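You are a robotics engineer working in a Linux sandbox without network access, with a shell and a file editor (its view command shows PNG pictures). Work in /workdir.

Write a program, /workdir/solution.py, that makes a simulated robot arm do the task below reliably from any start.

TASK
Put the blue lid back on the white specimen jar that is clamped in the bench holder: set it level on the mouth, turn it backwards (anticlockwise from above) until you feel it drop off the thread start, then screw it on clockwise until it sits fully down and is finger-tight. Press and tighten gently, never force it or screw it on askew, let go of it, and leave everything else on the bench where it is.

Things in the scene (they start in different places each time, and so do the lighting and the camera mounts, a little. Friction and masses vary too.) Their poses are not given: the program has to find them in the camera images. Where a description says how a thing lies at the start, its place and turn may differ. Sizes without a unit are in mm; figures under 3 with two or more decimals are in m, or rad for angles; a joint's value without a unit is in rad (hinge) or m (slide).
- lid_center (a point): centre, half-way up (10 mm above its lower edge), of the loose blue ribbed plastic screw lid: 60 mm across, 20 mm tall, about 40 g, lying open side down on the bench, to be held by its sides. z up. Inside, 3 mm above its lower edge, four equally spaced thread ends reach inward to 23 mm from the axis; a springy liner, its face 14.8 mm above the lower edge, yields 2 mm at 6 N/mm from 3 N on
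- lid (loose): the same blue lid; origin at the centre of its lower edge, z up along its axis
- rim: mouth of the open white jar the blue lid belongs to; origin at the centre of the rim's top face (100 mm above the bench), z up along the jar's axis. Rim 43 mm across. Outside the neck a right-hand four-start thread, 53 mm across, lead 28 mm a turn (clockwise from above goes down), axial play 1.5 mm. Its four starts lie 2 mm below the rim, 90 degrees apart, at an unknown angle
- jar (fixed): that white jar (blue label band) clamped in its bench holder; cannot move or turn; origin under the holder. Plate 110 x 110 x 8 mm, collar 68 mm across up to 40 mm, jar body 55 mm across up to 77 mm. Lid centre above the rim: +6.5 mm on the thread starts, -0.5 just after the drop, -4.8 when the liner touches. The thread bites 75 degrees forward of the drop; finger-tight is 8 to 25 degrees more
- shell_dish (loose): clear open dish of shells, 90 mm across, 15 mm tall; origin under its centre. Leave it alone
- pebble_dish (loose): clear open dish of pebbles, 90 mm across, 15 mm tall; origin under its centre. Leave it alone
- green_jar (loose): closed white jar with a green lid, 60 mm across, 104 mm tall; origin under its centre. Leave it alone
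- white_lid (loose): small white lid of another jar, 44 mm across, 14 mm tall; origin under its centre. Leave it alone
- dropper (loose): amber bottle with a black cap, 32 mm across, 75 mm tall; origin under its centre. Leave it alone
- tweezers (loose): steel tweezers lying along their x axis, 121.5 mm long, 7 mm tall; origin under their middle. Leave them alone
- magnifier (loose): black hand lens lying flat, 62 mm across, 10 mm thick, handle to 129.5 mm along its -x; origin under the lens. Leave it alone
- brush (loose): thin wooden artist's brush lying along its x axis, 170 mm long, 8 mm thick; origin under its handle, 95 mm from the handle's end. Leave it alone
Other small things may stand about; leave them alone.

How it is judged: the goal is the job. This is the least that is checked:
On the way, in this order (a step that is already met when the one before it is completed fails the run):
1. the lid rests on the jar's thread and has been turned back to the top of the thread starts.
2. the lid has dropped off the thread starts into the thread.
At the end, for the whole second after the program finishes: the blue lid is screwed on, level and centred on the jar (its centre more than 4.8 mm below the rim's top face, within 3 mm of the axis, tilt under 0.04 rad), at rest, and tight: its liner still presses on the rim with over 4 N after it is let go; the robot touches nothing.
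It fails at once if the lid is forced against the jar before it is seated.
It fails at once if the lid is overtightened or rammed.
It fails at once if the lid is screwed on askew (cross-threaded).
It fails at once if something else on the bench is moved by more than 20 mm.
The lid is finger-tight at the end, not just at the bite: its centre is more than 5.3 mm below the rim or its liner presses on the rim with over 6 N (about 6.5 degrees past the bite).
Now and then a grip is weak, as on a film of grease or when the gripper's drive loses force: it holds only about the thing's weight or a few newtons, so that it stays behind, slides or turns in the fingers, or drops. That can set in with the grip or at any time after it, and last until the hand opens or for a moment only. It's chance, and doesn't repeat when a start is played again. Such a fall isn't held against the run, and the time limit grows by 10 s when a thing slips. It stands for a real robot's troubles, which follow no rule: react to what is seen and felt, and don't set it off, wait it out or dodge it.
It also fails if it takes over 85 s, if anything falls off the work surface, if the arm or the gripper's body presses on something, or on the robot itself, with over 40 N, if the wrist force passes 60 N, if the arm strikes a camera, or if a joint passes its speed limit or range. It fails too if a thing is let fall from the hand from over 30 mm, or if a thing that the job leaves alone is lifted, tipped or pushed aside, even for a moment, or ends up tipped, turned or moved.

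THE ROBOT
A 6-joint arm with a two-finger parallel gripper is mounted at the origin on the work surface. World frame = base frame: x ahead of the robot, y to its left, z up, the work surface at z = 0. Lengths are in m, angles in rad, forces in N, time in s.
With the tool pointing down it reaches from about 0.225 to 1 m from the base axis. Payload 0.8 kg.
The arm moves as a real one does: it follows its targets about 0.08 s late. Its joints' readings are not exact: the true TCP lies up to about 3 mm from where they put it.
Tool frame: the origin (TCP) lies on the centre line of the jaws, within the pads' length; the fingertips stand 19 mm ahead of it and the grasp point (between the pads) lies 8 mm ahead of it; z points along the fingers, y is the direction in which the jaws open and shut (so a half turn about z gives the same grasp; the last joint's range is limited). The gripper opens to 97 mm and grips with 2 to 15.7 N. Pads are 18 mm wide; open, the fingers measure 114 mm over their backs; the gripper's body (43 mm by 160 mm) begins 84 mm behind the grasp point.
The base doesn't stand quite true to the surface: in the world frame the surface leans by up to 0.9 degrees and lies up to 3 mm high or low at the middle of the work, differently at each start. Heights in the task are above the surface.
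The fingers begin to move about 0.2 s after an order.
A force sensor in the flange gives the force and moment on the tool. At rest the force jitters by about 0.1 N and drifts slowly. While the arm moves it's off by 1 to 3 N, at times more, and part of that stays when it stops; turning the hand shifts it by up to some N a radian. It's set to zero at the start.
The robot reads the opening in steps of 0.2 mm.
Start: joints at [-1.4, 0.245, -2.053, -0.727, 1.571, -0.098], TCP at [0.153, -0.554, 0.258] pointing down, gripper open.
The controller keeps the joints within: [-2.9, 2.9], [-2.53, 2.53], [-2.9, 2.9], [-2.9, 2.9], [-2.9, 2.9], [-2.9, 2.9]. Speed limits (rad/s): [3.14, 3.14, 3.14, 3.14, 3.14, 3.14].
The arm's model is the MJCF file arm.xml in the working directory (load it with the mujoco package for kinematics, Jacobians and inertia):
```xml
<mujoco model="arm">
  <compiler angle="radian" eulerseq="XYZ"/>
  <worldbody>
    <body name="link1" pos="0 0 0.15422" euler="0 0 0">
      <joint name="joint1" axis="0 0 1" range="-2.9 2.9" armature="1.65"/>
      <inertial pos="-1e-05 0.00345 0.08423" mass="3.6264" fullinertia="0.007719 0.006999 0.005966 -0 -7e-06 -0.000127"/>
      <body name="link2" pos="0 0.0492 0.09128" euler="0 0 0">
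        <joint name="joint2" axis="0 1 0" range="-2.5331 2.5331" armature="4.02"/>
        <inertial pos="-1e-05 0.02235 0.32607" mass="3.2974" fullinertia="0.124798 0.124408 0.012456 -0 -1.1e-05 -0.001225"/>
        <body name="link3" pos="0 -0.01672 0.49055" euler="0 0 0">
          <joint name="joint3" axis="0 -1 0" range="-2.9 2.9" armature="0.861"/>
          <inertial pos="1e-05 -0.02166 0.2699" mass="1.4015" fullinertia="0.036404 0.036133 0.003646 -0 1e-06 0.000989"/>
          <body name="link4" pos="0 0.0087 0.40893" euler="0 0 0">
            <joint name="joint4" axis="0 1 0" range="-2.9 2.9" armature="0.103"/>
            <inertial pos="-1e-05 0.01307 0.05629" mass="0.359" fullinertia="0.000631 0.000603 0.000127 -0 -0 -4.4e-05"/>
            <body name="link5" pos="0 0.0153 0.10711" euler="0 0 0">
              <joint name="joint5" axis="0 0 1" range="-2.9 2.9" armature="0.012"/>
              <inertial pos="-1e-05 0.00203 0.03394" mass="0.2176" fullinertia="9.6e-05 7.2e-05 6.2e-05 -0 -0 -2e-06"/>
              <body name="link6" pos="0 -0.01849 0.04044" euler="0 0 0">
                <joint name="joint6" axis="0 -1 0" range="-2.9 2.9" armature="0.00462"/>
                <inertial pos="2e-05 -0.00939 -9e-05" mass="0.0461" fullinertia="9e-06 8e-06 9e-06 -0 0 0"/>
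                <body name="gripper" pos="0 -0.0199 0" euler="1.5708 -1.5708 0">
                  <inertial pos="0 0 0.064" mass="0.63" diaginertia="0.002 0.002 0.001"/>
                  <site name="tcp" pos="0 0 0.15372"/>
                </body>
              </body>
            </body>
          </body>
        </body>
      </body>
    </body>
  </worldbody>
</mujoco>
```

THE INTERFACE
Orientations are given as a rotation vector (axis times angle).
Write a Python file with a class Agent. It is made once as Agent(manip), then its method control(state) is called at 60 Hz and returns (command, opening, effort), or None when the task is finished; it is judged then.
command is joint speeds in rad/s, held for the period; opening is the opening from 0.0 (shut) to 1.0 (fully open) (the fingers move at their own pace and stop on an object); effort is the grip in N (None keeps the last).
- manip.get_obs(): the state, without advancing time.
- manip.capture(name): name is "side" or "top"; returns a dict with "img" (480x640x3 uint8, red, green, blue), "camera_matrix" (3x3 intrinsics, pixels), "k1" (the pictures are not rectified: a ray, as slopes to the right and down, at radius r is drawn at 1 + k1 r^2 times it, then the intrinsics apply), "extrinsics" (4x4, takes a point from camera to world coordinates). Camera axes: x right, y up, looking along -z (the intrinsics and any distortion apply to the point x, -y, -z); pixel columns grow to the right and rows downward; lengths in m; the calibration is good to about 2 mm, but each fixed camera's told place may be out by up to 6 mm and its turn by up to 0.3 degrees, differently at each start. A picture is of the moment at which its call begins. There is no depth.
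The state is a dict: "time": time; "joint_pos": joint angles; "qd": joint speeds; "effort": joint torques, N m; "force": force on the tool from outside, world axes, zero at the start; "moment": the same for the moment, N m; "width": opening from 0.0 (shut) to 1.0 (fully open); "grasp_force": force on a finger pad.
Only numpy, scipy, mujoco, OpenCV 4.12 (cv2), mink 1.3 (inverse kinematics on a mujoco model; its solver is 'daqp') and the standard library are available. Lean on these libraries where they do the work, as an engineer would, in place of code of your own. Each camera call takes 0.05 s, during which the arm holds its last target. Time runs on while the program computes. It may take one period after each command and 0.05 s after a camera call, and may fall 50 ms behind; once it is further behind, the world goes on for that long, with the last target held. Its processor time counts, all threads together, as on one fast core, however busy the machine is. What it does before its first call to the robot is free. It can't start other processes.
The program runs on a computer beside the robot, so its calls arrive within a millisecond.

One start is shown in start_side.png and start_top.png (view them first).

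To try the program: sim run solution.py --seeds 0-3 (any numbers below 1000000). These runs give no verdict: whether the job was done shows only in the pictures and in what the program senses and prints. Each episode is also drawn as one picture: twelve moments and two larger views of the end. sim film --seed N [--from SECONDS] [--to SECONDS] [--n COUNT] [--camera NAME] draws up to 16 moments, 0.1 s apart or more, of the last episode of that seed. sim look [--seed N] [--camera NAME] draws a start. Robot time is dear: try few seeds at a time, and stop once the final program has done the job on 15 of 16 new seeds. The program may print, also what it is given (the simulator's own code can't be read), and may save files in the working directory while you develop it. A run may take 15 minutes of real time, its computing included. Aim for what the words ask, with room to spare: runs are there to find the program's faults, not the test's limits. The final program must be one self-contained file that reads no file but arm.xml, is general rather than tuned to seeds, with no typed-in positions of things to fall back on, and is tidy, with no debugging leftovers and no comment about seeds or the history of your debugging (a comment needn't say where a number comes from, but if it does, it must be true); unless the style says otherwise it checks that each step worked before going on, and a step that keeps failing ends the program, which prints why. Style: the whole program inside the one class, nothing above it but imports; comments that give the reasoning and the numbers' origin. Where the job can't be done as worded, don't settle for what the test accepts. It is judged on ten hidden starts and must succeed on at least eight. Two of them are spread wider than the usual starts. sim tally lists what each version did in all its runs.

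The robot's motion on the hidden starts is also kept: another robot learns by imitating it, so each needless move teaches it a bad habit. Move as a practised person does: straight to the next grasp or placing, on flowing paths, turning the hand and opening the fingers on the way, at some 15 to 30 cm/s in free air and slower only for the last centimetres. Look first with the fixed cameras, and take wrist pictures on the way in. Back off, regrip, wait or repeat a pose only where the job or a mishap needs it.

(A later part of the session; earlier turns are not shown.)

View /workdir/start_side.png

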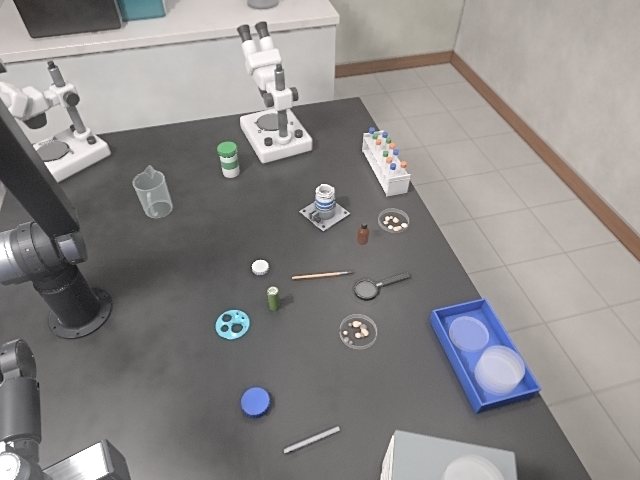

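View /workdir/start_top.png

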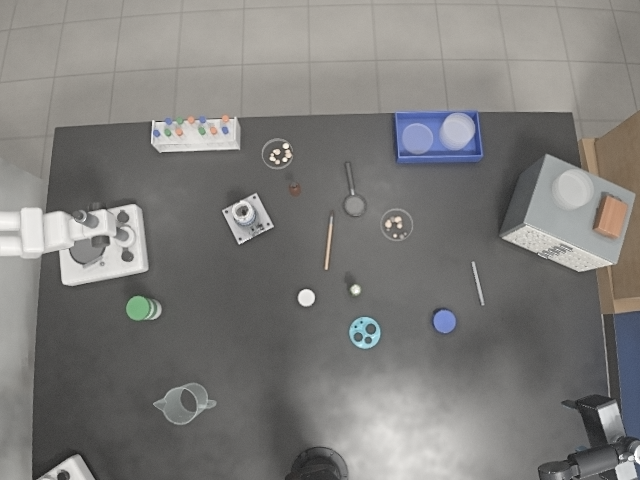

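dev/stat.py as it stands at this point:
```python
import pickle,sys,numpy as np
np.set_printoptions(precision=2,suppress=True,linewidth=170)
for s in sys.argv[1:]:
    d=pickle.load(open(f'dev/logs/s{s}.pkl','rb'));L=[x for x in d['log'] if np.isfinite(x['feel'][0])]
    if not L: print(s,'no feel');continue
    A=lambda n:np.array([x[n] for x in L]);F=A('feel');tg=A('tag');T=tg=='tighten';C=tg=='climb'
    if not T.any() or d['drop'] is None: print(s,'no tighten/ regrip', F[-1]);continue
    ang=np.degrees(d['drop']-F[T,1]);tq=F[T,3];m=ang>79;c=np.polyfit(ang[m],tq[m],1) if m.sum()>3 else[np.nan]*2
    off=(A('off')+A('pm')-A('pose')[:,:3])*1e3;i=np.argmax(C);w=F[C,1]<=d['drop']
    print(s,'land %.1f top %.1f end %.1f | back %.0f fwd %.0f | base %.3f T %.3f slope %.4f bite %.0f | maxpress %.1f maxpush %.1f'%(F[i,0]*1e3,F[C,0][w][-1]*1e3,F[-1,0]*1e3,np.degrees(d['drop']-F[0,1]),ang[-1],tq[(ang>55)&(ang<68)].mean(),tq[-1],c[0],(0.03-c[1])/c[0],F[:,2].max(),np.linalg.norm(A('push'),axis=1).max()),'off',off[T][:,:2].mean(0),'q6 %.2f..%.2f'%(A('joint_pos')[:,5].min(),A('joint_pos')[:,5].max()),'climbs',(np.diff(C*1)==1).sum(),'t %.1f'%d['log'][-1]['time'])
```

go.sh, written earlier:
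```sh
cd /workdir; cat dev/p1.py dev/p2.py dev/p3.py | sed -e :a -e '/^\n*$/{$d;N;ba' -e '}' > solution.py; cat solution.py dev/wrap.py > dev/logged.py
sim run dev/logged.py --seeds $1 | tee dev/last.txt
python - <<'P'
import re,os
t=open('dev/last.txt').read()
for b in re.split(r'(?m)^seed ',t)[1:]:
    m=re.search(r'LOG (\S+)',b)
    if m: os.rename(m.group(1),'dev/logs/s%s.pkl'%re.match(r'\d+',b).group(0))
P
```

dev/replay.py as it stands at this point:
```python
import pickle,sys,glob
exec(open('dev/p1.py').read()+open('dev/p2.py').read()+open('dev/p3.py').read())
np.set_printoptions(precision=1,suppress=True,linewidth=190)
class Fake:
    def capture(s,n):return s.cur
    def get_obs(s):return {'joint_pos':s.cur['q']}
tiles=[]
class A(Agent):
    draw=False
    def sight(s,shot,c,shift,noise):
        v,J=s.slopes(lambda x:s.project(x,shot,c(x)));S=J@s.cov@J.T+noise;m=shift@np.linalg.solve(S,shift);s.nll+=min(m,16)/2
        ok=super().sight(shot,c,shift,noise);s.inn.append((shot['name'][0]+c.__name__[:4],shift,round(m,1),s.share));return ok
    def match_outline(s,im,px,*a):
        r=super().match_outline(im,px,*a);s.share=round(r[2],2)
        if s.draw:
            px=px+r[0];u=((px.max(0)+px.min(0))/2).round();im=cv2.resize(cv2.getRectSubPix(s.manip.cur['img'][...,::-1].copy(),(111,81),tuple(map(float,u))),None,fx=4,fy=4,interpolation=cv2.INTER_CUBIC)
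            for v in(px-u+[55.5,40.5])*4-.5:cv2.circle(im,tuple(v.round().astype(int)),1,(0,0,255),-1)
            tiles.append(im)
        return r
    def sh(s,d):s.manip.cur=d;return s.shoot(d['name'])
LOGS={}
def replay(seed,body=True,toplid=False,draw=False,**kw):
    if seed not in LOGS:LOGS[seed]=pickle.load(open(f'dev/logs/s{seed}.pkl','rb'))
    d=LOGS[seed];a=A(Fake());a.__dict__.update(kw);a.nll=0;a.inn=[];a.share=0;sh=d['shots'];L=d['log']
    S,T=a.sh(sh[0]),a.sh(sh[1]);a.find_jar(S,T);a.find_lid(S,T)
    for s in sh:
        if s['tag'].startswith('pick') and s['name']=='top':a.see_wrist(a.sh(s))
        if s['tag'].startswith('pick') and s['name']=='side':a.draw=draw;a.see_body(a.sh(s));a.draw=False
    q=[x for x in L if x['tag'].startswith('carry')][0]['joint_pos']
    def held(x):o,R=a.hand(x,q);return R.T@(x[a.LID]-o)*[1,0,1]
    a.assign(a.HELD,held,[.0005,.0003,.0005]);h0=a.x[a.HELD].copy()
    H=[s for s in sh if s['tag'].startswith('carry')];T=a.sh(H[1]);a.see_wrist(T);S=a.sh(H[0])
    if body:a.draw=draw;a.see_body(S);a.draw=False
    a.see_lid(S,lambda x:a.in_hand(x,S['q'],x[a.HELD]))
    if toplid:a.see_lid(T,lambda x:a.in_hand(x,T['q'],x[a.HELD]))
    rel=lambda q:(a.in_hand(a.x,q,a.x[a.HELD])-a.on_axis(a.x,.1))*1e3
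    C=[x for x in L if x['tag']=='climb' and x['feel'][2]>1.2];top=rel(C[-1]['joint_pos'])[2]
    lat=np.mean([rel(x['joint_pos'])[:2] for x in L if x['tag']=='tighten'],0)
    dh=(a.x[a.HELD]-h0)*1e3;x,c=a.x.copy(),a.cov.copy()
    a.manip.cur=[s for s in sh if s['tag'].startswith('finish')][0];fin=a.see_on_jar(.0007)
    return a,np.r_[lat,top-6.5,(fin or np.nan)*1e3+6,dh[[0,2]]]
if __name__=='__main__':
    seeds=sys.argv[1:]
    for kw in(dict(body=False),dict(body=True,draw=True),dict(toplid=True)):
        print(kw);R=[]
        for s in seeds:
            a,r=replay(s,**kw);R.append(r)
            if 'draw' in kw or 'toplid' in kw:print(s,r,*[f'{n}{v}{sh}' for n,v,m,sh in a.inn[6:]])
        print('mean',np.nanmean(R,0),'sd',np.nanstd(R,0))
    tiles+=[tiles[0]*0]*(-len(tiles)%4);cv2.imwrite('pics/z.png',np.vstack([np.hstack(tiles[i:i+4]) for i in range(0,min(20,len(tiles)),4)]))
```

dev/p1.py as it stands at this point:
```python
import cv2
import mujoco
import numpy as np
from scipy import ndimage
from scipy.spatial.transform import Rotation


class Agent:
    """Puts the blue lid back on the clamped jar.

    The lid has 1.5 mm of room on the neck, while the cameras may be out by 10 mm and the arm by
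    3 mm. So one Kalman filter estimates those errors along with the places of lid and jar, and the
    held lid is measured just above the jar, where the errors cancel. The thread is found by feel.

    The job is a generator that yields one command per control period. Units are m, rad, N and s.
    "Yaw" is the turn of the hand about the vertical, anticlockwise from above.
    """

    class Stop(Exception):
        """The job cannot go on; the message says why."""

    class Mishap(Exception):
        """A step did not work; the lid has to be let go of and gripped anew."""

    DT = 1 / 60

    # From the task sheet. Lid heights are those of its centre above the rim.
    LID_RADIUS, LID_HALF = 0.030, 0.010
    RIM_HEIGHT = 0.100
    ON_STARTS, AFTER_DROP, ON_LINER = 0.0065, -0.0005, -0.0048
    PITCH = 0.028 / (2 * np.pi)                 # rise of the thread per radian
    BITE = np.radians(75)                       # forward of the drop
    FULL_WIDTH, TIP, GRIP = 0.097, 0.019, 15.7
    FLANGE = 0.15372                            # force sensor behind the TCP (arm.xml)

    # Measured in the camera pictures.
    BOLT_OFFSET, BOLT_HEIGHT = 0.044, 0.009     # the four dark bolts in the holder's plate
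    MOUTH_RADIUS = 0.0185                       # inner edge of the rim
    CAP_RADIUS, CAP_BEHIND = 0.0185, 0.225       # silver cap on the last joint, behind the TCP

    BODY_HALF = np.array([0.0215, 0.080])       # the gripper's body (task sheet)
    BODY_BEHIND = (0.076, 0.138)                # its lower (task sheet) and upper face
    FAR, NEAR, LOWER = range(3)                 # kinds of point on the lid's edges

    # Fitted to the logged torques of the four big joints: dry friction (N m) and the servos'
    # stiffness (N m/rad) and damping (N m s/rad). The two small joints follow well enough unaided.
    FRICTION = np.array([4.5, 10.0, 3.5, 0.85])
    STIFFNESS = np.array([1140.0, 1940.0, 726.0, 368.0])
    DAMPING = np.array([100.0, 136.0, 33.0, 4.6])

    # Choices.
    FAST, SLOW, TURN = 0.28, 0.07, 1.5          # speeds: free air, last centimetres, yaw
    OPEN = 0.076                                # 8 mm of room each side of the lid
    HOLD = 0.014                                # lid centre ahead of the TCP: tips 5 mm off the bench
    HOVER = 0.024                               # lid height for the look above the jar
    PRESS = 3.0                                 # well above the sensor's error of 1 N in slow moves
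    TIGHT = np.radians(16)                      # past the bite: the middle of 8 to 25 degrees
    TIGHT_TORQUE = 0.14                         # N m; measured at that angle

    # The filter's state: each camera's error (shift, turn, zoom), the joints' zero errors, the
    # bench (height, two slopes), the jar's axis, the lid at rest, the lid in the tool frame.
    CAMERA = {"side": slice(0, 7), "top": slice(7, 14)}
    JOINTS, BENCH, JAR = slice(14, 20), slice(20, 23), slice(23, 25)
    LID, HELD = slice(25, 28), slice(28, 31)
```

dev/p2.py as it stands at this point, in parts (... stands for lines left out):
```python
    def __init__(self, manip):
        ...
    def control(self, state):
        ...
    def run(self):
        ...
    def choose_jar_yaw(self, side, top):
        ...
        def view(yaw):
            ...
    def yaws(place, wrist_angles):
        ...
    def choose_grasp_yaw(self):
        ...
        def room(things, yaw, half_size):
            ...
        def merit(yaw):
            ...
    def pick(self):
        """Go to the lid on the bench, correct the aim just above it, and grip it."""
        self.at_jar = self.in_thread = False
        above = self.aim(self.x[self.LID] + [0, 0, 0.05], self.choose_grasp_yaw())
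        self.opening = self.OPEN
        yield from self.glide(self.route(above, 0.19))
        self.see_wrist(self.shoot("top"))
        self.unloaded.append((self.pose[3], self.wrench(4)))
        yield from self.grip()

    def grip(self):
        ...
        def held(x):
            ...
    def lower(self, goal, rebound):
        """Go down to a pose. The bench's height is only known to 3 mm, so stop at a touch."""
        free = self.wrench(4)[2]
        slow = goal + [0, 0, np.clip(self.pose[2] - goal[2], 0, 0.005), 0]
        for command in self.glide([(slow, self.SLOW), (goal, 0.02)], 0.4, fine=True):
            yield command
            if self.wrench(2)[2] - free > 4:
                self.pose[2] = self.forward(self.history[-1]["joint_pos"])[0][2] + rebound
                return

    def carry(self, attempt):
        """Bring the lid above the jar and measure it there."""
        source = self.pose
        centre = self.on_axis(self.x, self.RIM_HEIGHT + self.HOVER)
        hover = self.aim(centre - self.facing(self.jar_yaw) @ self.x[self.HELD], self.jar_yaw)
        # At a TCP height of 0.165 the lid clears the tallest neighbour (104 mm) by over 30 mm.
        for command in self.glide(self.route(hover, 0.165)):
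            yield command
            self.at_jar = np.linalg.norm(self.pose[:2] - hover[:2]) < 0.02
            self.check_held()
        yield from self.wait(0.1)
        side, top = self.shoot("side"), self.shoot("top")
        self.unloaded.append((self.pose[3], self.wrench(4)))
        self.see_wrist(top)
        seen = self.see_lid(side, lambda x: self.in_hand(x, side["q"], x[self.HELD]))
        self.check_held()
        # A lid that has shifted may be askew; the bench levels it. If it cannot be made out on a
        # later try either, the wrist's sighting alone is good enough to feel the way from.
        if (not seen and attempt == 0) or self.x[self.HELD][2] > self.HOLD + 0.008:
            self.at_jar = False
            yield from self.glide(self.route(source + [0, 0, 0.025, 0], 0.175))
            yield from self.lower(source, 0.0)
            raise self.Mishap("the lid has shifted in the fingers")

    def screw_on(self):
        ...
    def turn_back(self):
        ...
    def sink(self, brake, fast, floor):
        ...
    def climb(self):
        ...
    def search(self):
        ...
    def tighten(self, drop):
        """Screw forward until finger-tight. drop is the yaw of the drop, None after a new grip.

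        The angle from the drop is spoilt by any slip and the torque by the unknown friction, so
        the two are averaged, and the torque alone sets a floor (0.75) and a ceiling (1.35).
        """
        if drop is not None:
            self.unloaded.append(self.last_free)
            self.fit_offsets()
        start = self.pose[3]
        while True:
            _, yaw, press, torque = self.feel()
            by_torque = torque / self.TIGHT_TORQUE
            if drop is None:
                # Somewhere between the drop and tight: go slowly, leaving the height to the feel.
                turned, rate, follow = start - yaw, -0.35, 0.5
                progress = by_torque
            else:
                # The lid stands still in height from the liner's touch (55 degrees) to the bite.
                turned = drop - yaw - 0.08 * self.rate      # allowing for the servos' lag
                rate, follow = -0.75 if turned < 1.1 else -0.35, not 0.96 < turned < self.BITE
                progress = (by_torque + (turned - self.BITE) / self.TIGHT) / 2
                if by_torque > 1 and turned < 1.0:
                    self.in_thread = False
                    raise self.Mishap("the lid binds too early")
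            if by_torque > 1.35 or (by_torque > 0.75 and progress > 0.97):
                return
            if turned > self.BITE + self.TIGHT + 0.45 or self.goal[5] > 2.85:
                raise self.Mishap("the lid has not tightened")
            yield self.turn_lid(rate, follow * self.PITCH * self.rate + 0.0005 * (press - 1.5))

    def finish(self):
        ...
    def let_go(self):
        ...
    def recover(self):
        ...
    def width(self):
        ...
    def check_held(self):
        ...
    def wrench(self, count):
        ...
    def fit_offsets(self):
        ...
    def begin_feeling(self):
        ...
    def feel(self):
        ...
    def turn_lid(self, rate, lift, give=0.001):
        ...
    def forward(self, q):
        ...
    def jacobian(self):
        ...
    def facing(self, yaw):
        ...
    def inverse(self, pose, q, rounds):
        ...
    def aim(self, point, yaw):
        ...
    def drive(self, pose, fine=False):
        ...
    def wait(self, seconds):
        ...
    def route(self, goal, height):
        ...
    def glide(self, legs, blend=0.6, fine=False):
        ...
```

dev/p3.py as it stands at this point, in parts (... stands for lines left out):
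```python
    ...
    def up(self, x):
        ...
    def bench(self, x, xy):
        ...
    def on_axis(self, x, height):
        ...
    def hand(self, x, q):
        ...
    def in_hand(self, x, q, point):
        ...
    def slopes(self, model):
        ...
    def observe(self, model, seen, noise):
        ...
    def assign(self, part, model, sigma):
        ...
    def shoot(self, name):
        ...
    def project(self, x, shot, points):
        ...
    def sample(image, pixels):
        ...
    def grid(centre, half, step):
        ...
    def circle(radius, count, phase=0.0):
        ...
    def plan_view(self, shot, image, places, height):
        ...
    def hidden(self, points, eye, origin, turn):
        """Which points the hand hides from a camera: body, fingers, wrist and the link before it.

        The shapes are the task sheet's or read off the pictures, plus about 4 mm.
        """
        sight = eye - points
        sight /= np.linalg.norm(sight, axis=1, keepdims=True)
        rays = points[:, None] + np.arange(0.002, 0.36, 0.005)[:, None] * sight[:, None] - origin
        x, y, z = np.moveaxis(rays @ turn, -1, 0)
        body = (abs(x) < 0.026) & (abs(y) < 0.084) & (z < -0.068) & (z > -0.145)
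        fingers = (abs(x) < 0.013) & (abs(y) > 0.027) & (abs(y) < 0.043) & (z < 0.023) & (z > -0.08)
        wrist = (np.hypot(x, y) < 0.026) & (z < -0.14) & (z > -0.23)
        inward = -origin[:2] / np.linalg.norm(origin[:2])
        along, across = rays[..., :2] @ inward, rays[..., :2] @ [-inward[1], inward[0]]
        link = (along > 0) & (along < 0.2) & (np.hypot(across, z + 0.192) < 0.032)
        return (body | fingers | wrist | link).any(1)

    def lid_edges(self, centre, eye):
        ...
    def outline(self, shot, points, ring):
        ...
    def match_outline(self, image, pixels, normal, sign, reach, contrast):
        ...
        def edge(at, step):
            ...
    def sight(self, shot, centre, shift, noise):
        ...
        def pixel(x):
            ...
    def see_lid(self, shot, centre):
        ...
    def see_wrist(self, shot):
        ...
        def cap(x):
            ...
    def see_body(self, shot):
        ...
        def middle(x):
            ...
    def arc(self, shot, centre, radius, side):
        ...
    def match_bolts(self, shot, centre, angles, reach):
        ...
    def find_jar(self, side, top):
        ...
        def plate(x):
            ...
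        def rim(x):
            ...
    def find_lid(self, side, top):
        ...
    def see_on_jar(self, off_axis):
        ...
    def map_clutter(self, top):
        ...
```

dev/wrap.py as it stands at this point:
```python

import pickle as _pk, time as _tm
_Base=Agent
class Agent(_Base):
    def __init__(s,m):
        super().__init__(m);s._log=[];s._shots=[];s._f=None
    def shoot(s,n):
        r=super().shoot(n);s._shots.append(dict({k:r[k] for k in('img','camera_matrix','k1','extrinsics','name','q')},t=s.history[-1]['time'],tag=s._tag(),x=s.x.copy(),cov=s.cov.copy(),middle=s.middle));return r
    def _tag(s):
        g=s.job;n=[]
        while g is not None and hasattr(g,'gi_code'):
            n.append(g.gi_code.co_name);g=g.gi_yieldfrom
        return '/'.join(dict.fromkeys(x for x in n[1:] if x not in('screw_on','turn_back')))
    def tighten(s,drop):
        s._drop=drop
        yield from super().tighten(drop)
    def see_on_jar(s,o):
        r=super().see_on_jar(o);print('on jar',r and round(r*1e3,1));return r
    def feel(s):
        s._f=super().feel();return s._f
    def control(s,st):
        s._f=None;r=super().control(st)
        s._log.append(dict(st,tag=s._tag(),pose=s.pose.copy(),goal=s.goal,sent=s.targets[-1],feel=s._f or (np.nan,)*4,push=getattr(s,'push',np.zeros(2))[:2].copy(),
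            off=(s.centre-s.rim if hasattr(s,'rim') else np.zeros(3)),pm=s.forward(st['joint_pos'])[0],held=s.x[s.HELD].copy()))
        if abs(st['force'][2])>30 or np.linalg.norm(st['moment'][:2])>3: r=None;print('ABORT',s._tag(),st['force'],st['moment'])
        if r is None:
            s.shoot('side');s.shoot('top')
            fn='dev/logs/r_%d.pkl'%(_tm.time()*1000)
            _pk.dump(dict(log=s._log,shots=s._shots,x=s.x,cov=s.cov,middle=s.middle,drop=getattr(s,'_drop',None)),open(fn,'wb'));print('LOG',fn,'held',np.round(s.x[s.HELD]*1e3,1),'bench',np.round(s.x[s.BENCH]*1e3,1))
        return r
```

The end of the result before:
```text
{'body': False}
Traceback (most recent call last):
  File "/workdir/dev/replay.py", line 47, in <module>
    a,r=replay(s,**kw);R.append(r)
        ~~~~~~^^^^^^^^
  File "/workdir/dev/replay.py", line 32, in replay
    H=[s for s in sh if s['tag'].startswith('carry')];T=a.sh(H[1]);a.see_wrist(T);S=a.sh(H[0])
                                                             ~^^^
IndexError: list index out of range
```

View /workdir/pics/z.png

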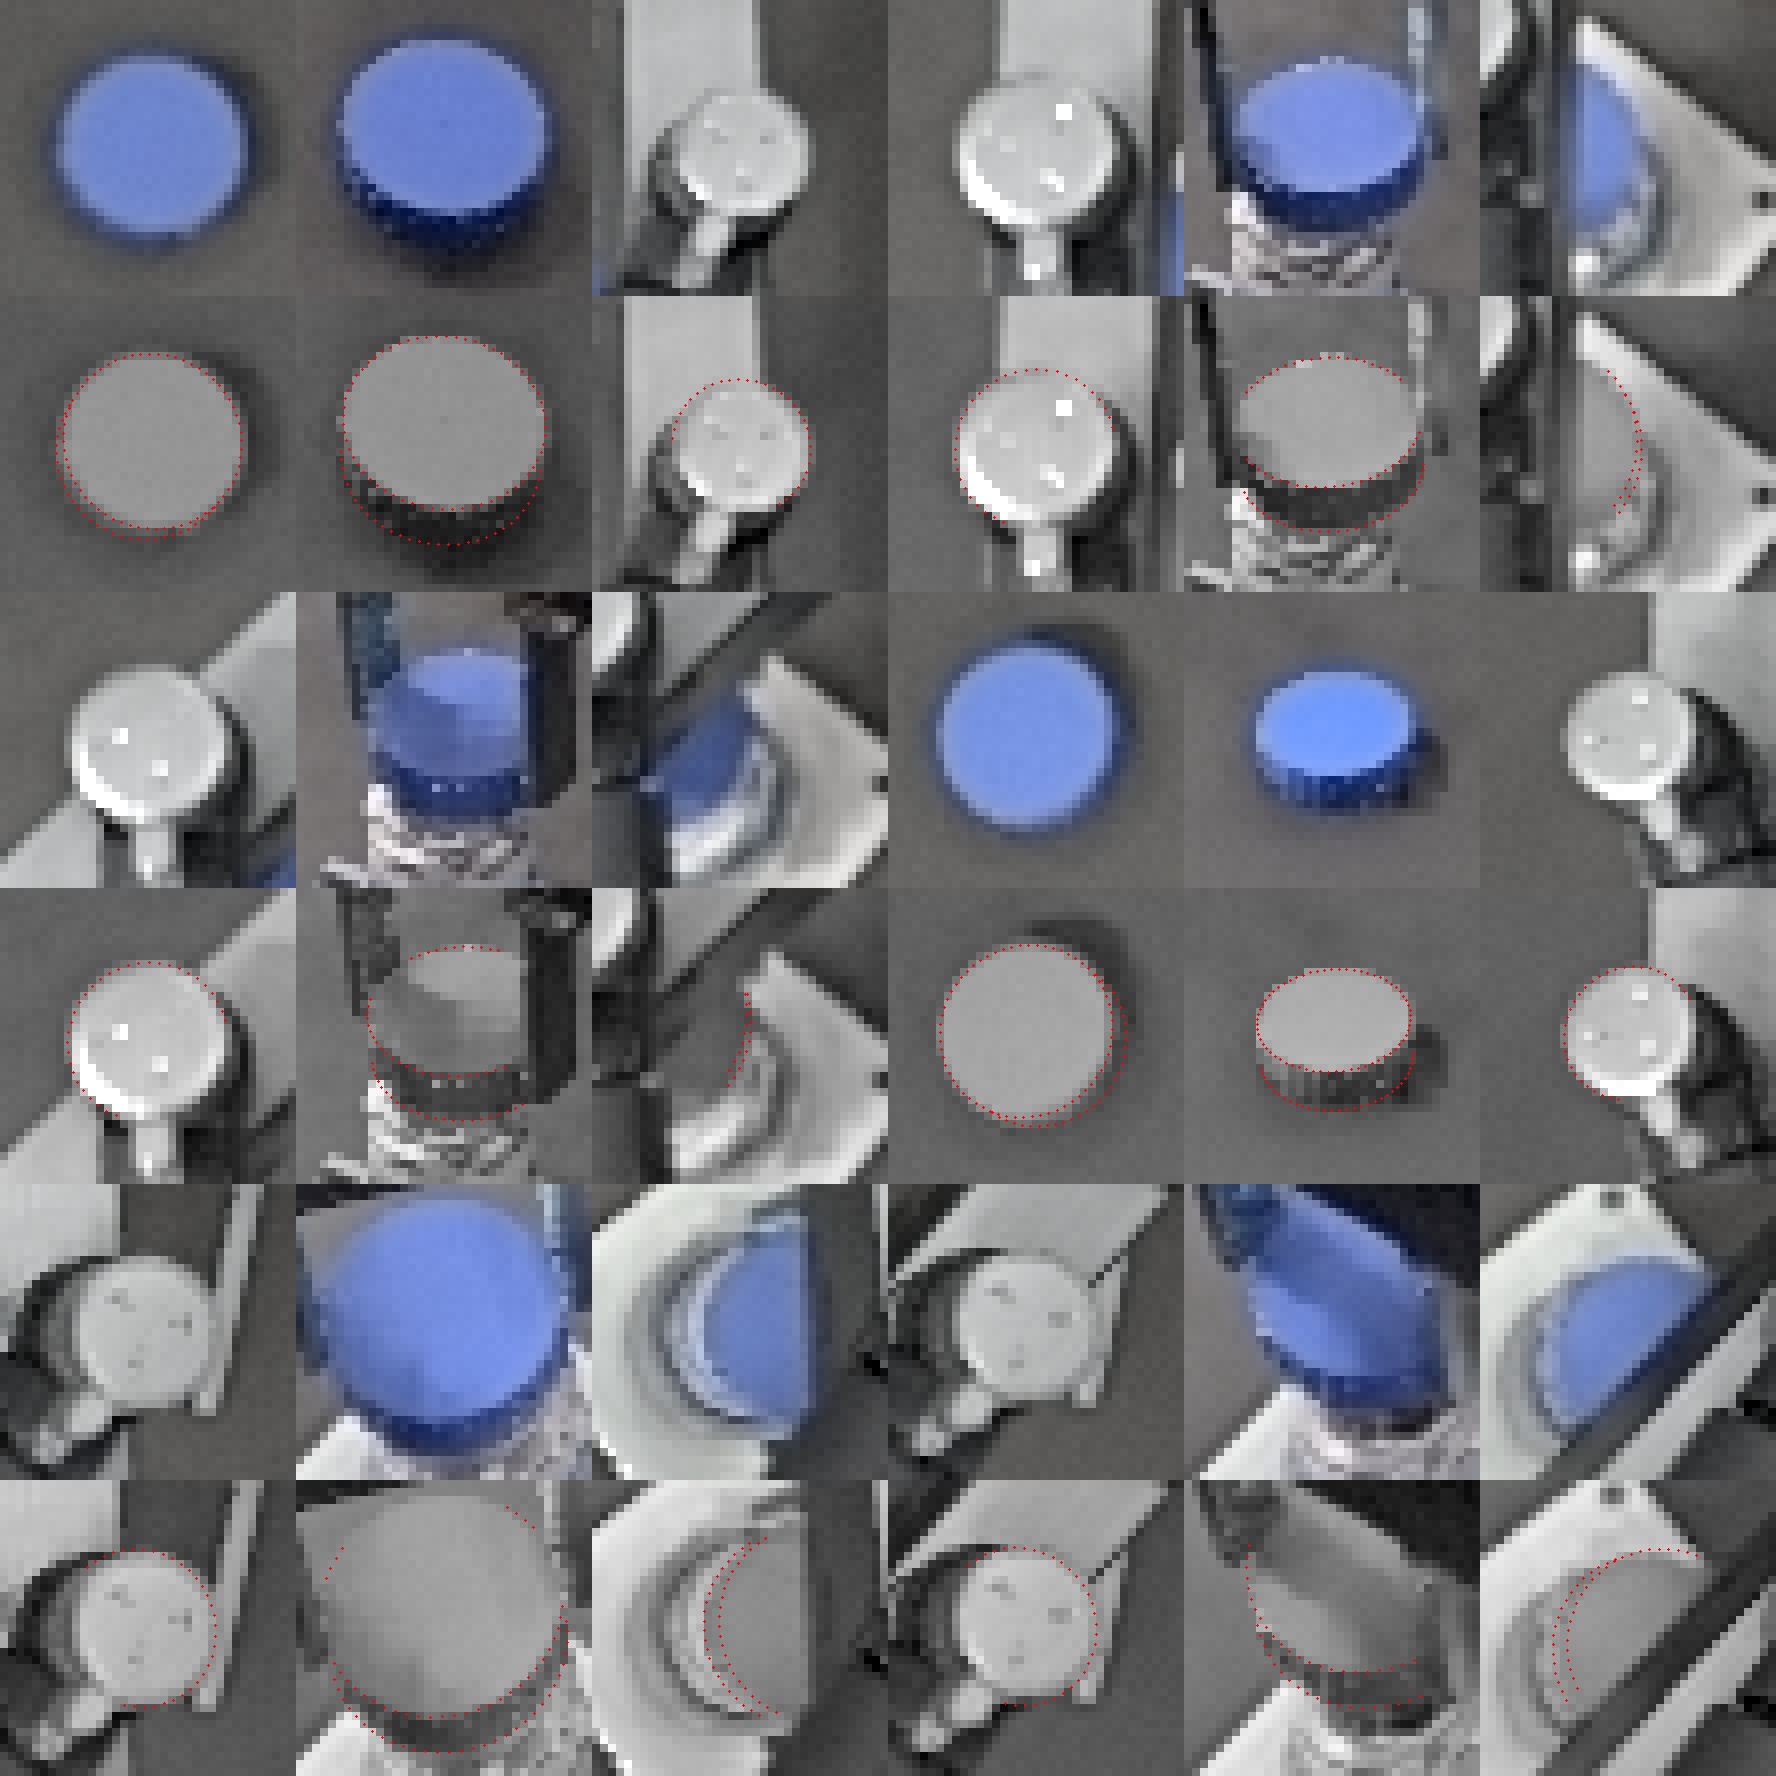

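```bash
cd /workdir; sed -i "s|sh=d\['shots'\];L=d\['log'\]$|sh=d['shots'];L=d['log']\n    for s in sh[2:]:s['tag']=[x['tag'] for x in L if x['time']<s['t']-1e-6][-1]|" dev/replay.py; python dev/replay.py 2 3 4 5 6 7 9 10 11
```

View /workdir/pics/z.png

```text
{'body': False}
mean [-0.   0.3 -0.8  1.  -0.4 -1. ] sd [0.4 0.8 1.3 0.6 0.9 1.7]
{'body': True, 'draw': True}
2 [-0.6 -0.7 -0.2  0.4  1.2 -0.1] tcap[ 1.4 -3.3]0.94 tcap[-1.8 -0.9]0.75 smidd[-1.  -4.8]0.69 s<lam[ 0.1 -0.1]0.87 s<lam[-0.1  1.6]0.97
3 [-0.3  0.7 -0.9  1.  -1.7  0.5] tcap[ 1.4 -1.4]0.81 tcap[1.5 0.1]0.84 smidd[-0.5 -6.4]0.61 s<lam[-0.6 -0.8]0.86 s<lam[-0.2  1.4]0.96
4 [-0.2  0.4 -0.4  1.4  0.4 -4.2] tcap[0. 1.]1.0 tcap[ 0.1 -0.4]1.0 smidd[ 1.8 -5.7]0.47 s<lam[ 0.8 -1.3]0.67 s<lam[0.2 1.2]0.92
5 [ 0.5 -0.2 -0.4  0.9 -0.4 -0. ] tcap[ 0.  -0.7]0.91 tcap[1.5 0.4]0.88 smidd[-0.4 -5.3]0.66 s<lam[0.1 0.1]0.98 s<lam[0.3 1.4]0.93
6 [ 0.6  0.6 -0.5  0.7 -0.3  9.9] tcap[-0.5 -1.4]0.88 tcap[-1.2 -0.1]0.81 smidd[-0.3 -4.1]0.64 s<lam[-0.  -0.3]0.88 s<lam[0.3 1.5]0.92
7 [-0.6  0.1 -0.3  0.6 -0.6 -1.3] tcap[ 0.7 -0.7]0.84 tcap[-0.3  0. ]1.0 smidd[ 0.3 -5.1]0.67 s<lam[ 0.1 -0.5]0.98 s<lam[-0.   1.5]0.89
9 [ 0.1 -0.3  1.7  2.4  0.4  1.7] tcap[-1.2 -2.2]0.88 tcap[ 1.1 -0.2]0.75 smidd[-0.1 -4.8]0.62 s<lam[-0.1  1.1]0.97 s<lam[-0.3  1. ]0.99
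10 [ 0.4 -0.3 -2.6  1.2 -0.7 -1.4] tcap[-0.8  0.2]1.0 tcap[-0.1 -0.2]0.91 smidd[-0.1 -5.4]0.57 s<lam[ 0.4 -0.7]0.97 s<lam[-0.4  1.3]0.98
11 [ 0.2  2.1 -3.1  0.3 -1.6 -3.4] tcap[1.1 0.8]0.78 tcap[-1.6 -0.3]0.88 smidd[-1.5 -6.4]0.58 s<lam[-0.6 -1.6]0.84 s<lam[-0.   1.6]0.93
mean [ 0.   0.3 -0.7  1.  -0.4  0.2] sd [0.4 0.8 1.3 0.6 0.9 3.8]
{'toplid': True}
2 [-0.6 -0.7 -0.2  0.4  1.2 -0.1] tcap[ 1.4 -3.3]0.94 tcap[-1.8 -0.9]0.75 smidd[-1.  -4.8]0.69 s<lam[ 0.1 -0.1]0.87 s<lam[-0.1  1.6]0.97
3 [ 0.4 -0.4  0.7  1.1 -0.6 -2.7] tcap[ 1.4 -1.4]0.81 tcap[1.5 0.1]0.84 smidd[-0.5 -6.4]0.61 s<lam[-0.6 -0.8]0.86 t<lam[ 1.  -0.5]0.56 s<lam[-0.2  1.3]0.96
4 [ 0.3  1.2 -0.8  1.5  0.3 -5.4] tcap[0. 1.]1.0 tcap[ 0.1 -0.4]1.0 smidd[ 1.8 -5.7]0.47 s<lam[ 0.8 -1.3]0.67 t<lam[-0.4 -0.4]0.5 s<lam[0.2 1.2]0.92
5 [ 0.5 -0.5  0.1  0.9 -0.1 -1. ] tcap[ 0.  -0.7]0.91 tcap[1.5 0.4]0.88 smidd[-0.4 -5.3]0.66 s<lam[0.1 0.1]0.98 t<lam[ 0.2 -0. ]0.49 s<lam[0.3 1.3]0.93
6 [ 0.9  0.8 -0.6  0.7 -0.3  9.9] tcap[-0.5 -1.4]0.88 tcap[-1.2 -0.1]0.81 smidd[-0.3 -4.1]0.64 s<lam[-0.  -0.3]0.88 t<lam[-0.1 -0.5]0.46 s<lam[0.3 1.4]0.93
7 [-0.6  0.1 -0.3  0.6 -0.6 -1.3] tcap[ 0.7 -0.7]0.84 tcap[-0.3  0. ]1.0 smidd[ 0.3 -5.1]0.67 s<lam[ 0.1 -0.5]0.98 s<lam[-0.   1.5]0.89
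9 [ 0.6 -0.4  2.1  2.4  0.6  0.6] tcap[-1.2 -2.2]0.88 tcap[ 1.1 -0.2]0.75 smidd[-0.1 -4.8]0.62 s<lam[-0.1  1.1]0.97 t<lam[ 0.2 -0.8]0.54 s<lam[-0.2  1. ]0.99
10 [ 0.3 -2.3 -1.   0.7  1.2 -0.9] tcap[-0.8  0.2]1.0 tcap[-0.1 -0.2]0.91 smidd[-0.1 -5.4]0.57 s<lam[ 0.4 -0.7]0.97 t<lam[1.8 0.9]0.43 s<lam[-0.4  1.5]0.98
11 [ 0.4  2.2 -2.9  0.2 -1.4 -3.3] tcap[1.1 0.8]0.78 tcap[-1.6 -0.3]0.88 smidd[-1.5 -6.4]0.58 s<lam[-0.6 -1.6]0.84 t<lam[ 0.1 -0.3]0.46 s<lam[-0.   1.6]0.92
mean [ 0.3  0.  -0.3  1.   0.  -0.5] sd [0.5 1.2 1.3 0.6 0.8 4.1]
```

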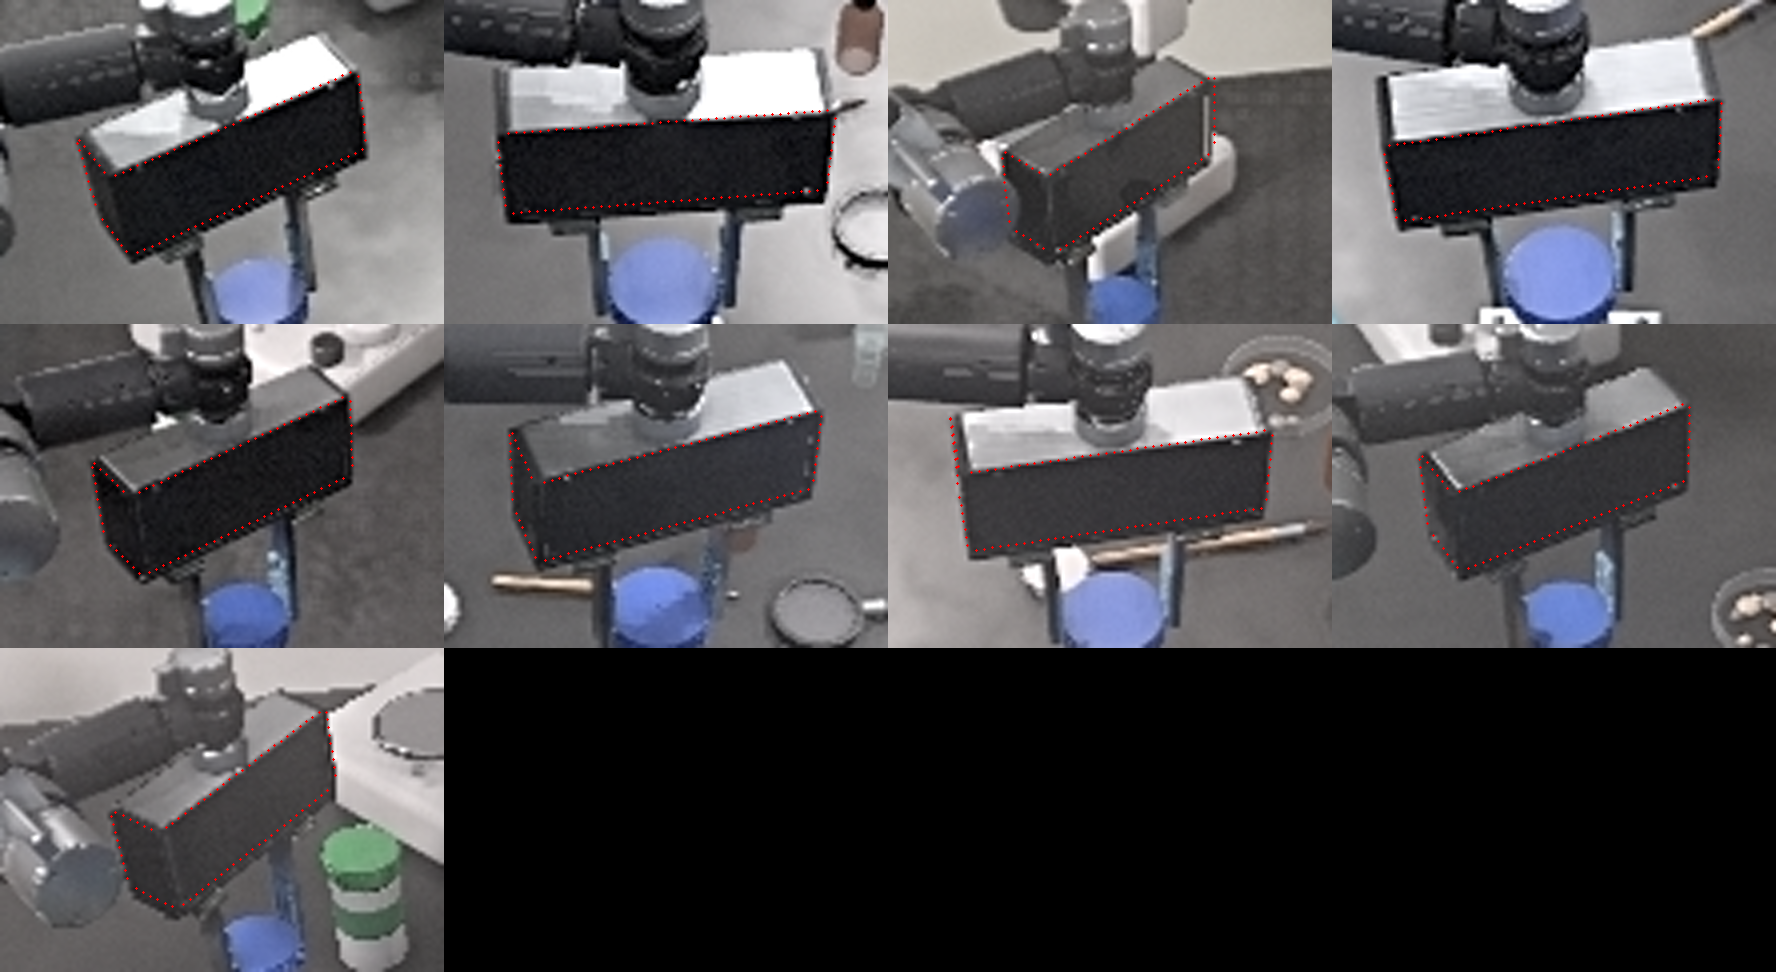

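```bash
cd /workdir; cat > dev/cal.py <<'E'
exec(open('dev/replay.py').read().split("if __name__")[0])
from multiprocessing import Pool
seeds=sys.argv[1:]
P=dict(CAP_BEHIND=.232,CAP_RADIUS=.0185,BOLT_HEIGHT=.009,BOLT_OFFSET=.044,MOUTH_RADIUS=.0185,lo=.085,hi=.151,bx=.0215,by=.080,LID_RADIUS=.030)
step=dict(CAP_BEHIND=.003,CAP_RADIUS=.0004,BOLT_HEIGHT=.001,BOLT_OFFSET=.0004,MOUTH_RADIUS=.0005,lo=.0015,hi=.0015,LID_RADIUS=.0003)
def one(args):
    s,P=args;kw={k:v for k,v in P.items() if k.isupper()}
    a,r=replay(s,BODY_BEHIND=(P['lo'],P['hi']),BODY_HALF=np.array([P['bx'],P['by']]),**kw)
    sh=sum(x[3] for x in a.inn)
    return a.nll+np.minimum((r[:3]/[.7,.7,.7])**2,12).sum()/2-12*sh,r,a.inn
with Pool(4) as pool:
    def cost(P):
        o=pool.map(one,[(s,P) for s in seeds]);return sum(x[0] for x in o),o
    best,o=cost(P);print(best)
    for it in range(3):
        for k in step:
            for sg in(1,-1):
                while True:
                    Q=dict(P);Q[k]+=sg*step[k]*(1 if it<2 else .5);c,oo=cost(Q)
                    if c<best-.3:best,P,o=c,Q,oo
                    else:break
        print(round(best,1),{k:round(v*1e3,2) for k,v in P.items()})
for s,(c,r,inn) in zip(seeds,o):print(s,r,*[f'{n}{v}{sh}' for n,v,m,sh in inn[1:-1]])
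R=[x[1] for x in o];print(np.mean(R,0),np.std(R,0))
E
OMP_NUM_THREADS=1 OPENBLAS_NUM_THREADS=1 python dev/cal.py 2 3 4 5 6 7 9 10 11
```

```text
-826.3614248680778
-882.1 {'CAP_BEHIND': 226.0, 'CAP_RADIUS': 18.1, 'BOLT_HEIGHT': 10.0, 'BOLT_OFFSET': 44.0, 'MOUTH_RADIUS': 18.5, 'lo': 82.0, 'hi': 155.5, 'bx': 21.5, 'by': 80.0, 'LID_RADIUS': 30.0}
-886.6 {'CAP_BEHIND': 229.0, 'CAP_RADIUS': 17.7, 'BOLT_HEIGHT': 10.0, 'BOLT_OFFSET': 44.0, 'MOUTH_RADIUS': 18.5, 'lo': 83.5, 'hi': 157.0, 'bx': 21.5, 'by': 80.0, 'LID_RADIUS': 30.0}
-894.6 {'CAP_BEHIND': 230.5, 'CAP_RADIUS': 17.5, 'BOLT_HEIGHT': 10.0, 'BOLT_OFFSET': 43.8, 'MOUTH_RADIUS': 18.25, 'lo': 83.5, 'hi': 157.0, 'bx': 21.5, 'by': 80.0, 'LID_RADIUS': 30.15}
2 [-0.7 -0.9  0.6  0.9  1.1 -0.9] trim[0.1 0.3]1.0 splat[ 1.  -1.2]1.0 srim[-0.   0.1]1.0 t<lam[-0.5  0.4]0.69 s<lam[-0.1  0.1]0.93 tcap[ 1.  -2.7]0.97 tcap[-1.3 -1.7]0.81 smidd[0.1 0.2]0.94 s<lam[0.1 0. ]0.88
3 [-0.2  1.  -1.1  1.2 -1.6  0.7] trim[-0.1  0.7]0.97 splat[1.  0.7]0.97 srim[-0.4 -0.3]1.0 t<lam[ 0.2 -0.2]0.67 s<lam[ 0.6 -0.1]0.96 tcap[ 1.6 -1.5]0.88 tcap[1.1 0.6]0.81 smidd[-0.4 -0.5]1.0 s<lam[-0.2 -0.7]0.84
4 [-0.5 -0.2  0.3  1.9 -0.6 -4.8] trim[-0.3  0.1]0.94 splat[-0.9  1. ]0.94 srim[-0.  -0.1]0.92 t<lam[-0.2  0.4]0.67 s<lam[1.  0.6]0.84 tcap[0.2 1.2]1.0 tcap[ 0.8 -0.2]1.0 smidd[ 1.7 -0.2]0.79 s<lam[ 0.2 -1.1]0.68
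5 [ 0.4  0.1 -0.6  1.2 -0.4 -0.7] trim[ 0.5 -0. ]0.91 splat[-0.1  0.1]0.91 srim[-0.   0.2]1.0 t<lam[1.  0.3]0.72 s<lam[-1.2 -1.1]0.95 tcap[ 0.2 -0.3]0.94 tcap[1.3 0.4]0.94 smidd[0.4 0.1]0.98 s<lam[ 0.3 -0.1]0.96
6 [ 0.1  0.9 -0.5  1.5 -0.6 -3.6] trim[ 0.2 -0.3]1.0 splat[ 2. -3.]1.0 srim[-0.3  0.3]1.0 t<lam[-0.1  0.4]0.67 s<lam[-0.3 -0.2]0.84 tcap[-0.4 -1.3]0.94 tcap[-0.6 -0.1]0.81 smidd[0.3 1. ]0.91 s<lam[-0.  -0.5]0.95
7 [-0.5  0.5 -0.4  1.1 -0.7 -1.8] trim[0.4 0.3]1.0 splat[-1.8 -1.3]1.0 srim[0.3 0.3]1.0 t<lam[0.8 0.4]0.77 s<lam[-0.1 -0.3]0.86 tcap[ 1.3 -0.7]0.94 tcap[-0.7  0.4]0.91 smidd[0.4 0.1]0.94 s<lam[ 0.  -0.5]0.98
9 [-0.2 -0.4  1.9  2.5  0.4 -0.5] trim[-0.1 -0.3]1.0 splat[-4.3  1.3]1.0 srim[-0.1 -0.3]1.0 t<lam[0.3 0.2]0.67 s<lam[-0.4 -0.4]0.95 tcap[-1.1 -1.9]0.91 tcap[1.  0.4]0.78 smidd[0.5 0.8]0.94 s<lam[-0.  1.]0.97
10 [ 0.3 -0.6 -1.7  1.7 -0.7 -1.8] trim[ 0.1 -0.2]1.0 splat[-2.1 -2.2]1.0 srim[-0.5  0.2]1.0 t<lam[-0.4  0.3]0.67 s<lam[0.  0.5]0.76 tcap[-0.9  0.3]1.0 tcap[0.3 0.1]0.91 smidd[ 0.4 -0. ]0.92 s<lam[ 0.3 -0.6]0.97
11 [ 0.3  1.1 -1.3  0.6 -1.2 -1.1] trim[0.  0.2]1.0 splat[ 2.6 -0.4]1.0 srim[-0.3  0.3]0.94 t<lam[-0.4 -0.1]0.67 s<lam[ 0.3 -0.2]0.69 tcap[0.5 0.9]0.91 tcap[-0.2 -0.3]0.88 smidd[-0.2 -1.2]0.89 s<lam[-0.4 -1.3]0.82
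[-0.1  0.2 -0.3  1.4 -0.5 -1.6] [0.4 0.7 1.  0.5 0.7 1.6]
```

```bash
cd /workdir; python - <<'E'
p=open('dev/p1.py').read()
p=p.replace("0.044, 0.009 ","0.044, 0.010 ").replace("MOUTH_RADIUS = 0.0185","MOUTH_RADIUS = 0.0183").replace("0.0185, 0.225","0.0176, 0.230")
p=p.replace("BODY_BEHIND = (0.076, 0.138)                # its lower (task sheet) and upper face","BODY_BEHIND = (0.0835, 0.157)               # lower and upper edge of its walls, behind the TCP").replace("TIGHT_TORQUE = 0.14 ","TIGHT_TORQUE = 0.15 ")
open('dev/p1.py','w').write(p)
p=open('dev/p2.py').read()
p=p.replace('''        self.see_wrist(self.shoot("top"))
        self.unloaded''','''        self.see_body(self.shoot("side"))
        self.see_wrist(self.shoot("top"))
        self.unloaded''').replace('''        self.see_wrist(top)
''','''        self.see_wrist(top)
        self.see_body(side)
''').replace("0, 0.005), 0]","0, 0.006), 0]").replace("(goal, 0.02)], 0.4","(goal, 0.017)], 0.35").replace("progress > 0.97","progress > 1")
p=p.replace("height is only known to 3 mm","height is only known to 2 mm or so")
open('dev/p2.py','w').write(p)
p=open('dev/p3.py').read().replace("(z > -0.145)","(z > -0.161)")
open('dev/p3.py','w').write(p)
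w=open('dev/wrap.py').read()
w=w.replace("        s._log.append(","        if r is not None and _FAULT: r=s._fault(r,st)\n        s._log.append(").replace("_Base=Agent","_Base=Agent\n_FAULT=''")
w=w.replace("    def feel(s):",'''    def begin_feeling(s):
        if _FAULT=='off' and not hasattr(s,'_o'): s._o=1;s.x[s.JAR]+=[.003,-.003]
        super().begin_feeling()
    def _fault(s,r,st):
        tag=s._tag();v,o,e=r;t=st['time'];z=s.pose[2]
        go={'stay':tag.startswith('carry'),'fall':tag.startswith('carry') and z>.16 and t>getattr(s,'_c',1e9)+1.3,'onjar':tag=='sink' and s._f and s._f[0]<.014,'weak':tag=='sink','weakt':tag=='tighten',
            'noturn':tag=='climb','noturnt':tag=='tighten' and s._drop is not None and s._drop-s.pose[3]>.7,'off':False}[_FAULT]
        if tag.startswith('carry') and not hasattr(s,'_c'): s._c=t
        if _FAULT=='stay': go=tag=='pick/grip' and s.width()<.062 or go
        if go and not hasattr(s,'_t0'): s._t0=t;print('FAULT',_FAULT,round(t,1))
        if hasattr(s,'_t0') and not hasattr(s,'_done'):
            if s.opening>0 or (_FAULT in('stay','fall','onjar') and t>s._t0+(.75 if _FAULT=='stay' else .25)): s._done=1
            elif _FAULT in('weak','weakt'): e=2.
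            else: o=.0625/.097
        return v,o,e
    def feel(s):''')
open('dev/wrap.py','w').write(w)
g=open('dev/go.sh').read().replace("> dev/logged.py","| sed \"s/^_FAULT=''/_FAULT='$2'/\" > dev/logged.py");open('dev/go.sh','w').write(g)
E
bash dev/go.sh 8 | grep -v drawn;  bash dev/go.sh 12-16 | grep -v drawn; python dev/stat.py 8 12 13 14 15 16
```

```text
seed 8: ran (17.87 s, 0.07 s of it while the program computed)
  peaks (forces smoothed over 0.04 s; joint_speed as a share of its limit): {'wrist_N': 5.12, 'joint_speed': 0.3}
  printed:
    on jar -5.2
    The lid is on and finger-tight.
    LOG dev/logs/r_1799217555355.pkl held [ 0.5 -0.1 11.6] bench [ 1.8 -0.4  1.6]
1 run
seed 12: ran (24.41 s, 0.07 s of it while the program computed)
  peaks (forces smoothed over 0.04 s; joint_speed as a share of its limit): {'wrist_N': 6.74, 'joint_speed': 0.24}
  printed:
    on jar -4.9
    The lid is on and finger-tight.
    LOG dev/logs/r_1799217636104.pkl held [ 0.1 -0.1 13.6] bench [ 1.4  7.9 -2.2]
seed 13: ran (18.32 s, 0.05 s of it while the program computed)
  peaks (forces smoothed over 0.04 s; joint_speed as a share of its limit): {'wrist_N': 5.15, 'joint_speed': 0.34}
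  printed:
    on jar -5.0
    The lid is on and finger-tight.
    LOG dev/logs/r_1799217619010.pkl held [-0.  -0.2 14.4] bench [ 3.1 -2.9  0.6]
seed 14: ran (19.69 s, 0.12 s of it while the program computed)
  peaks (forces smoothed over 0.04 s; joint_speed as a share of its limit): {'wrist_N': 5.64, 'joint_speed': 0.24}
  printed:
    on jar -5.4
    The lid is on and finger-tight.
    LOG dev/logs/r_1799217619894.pkl held [-0.3 -0.1 13. ] bench [ 0.2 -0.4 -1.7]
seed 15: ran (22.85 s)
  peaks (forces smoothed over 0.04 s; joint_speed as a share of its limit): {'wrist_N': 8.29, 'joint_speed': 0.26}
  printed:
    on jar -4.3
    The lid is on and finger-tight.
    LOG dev/logs/r_1799217631394.pkl held [-0.8 -0.1 13.1] bench [-1.9 -6.2  4.9]
seed 16: ran (19.91 s, 0.12 s of it while the program computed)
  peaks (forces smoothed over 0.04 s; joint_speed as a share of its limit): {'wrist_N': 5.78, 'joint_speed': 0.25}
  printed:
    on jar -2.7
    The lid is on and finger-tight.
    LOG dev/logs/r_1799217689271.pkl held [ 1.1 -0.1 13.8] bench [ 5.4  0.6 -1.2]
5 run
8 land 3.3 top 5.3 end -6.7 | back 28 fwd 89 | base 0.013 T 0.142 slope 0.0058 bite 70 | maxpress 5.2 maxpush 2.8 off [-0.12  0.41] q6 0.54..2.37 climbs 1 t 16.4
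12 land 10.0 top 8.6 end -3.1 | back 138 fwd 90 | base 0.014 T 0.148 slope 0.0085 bite 77 | maxpress 6.7 maxpush 5.7 off [-2.65 -1.51] q6 -1.47..1.21 climbs 3 t 23.0
13 land 3.0 top 6.2 end -5.6 | back 42 fwd 87 | base 0.009 T 0.172 slope 0.0079 bite 70 | maxpress 5.7 maxpush 2.3 off [0.27 0.02] q6 0.28..2.06 climbs 1 t 16.9
14 land 1.9 top 5.8 end -6.1 | back 52 fwd 88 | base 0.006 T 0.157 slope 0.0067 bite 71 | maxpress 5.9 maxpush 3.6 off [-0.29  0.17] q6 0.13..1.94 climbs 1 t 18.2
15 land 10.1 top 8.6 end -2.9 | back 138 fwd 88 | base 0.007 T 0.157 slope 0.0080 bite 74 | maxpress 5.5 maxpush 6.1 off [-1.24 -2.51] q6 -1.35..1.32 climbs 4 t 21.4
16 land 10.6 top 10.4 end -1.4 | back 90 fwd 88 | base 0.021 T 0.153 slope 0.0052 bite 66 | maxpress 5.9 maxpush 3.8 off [-0.56 -0.44] q6 -0.73..1.11 climbs 2 t 18.5
```

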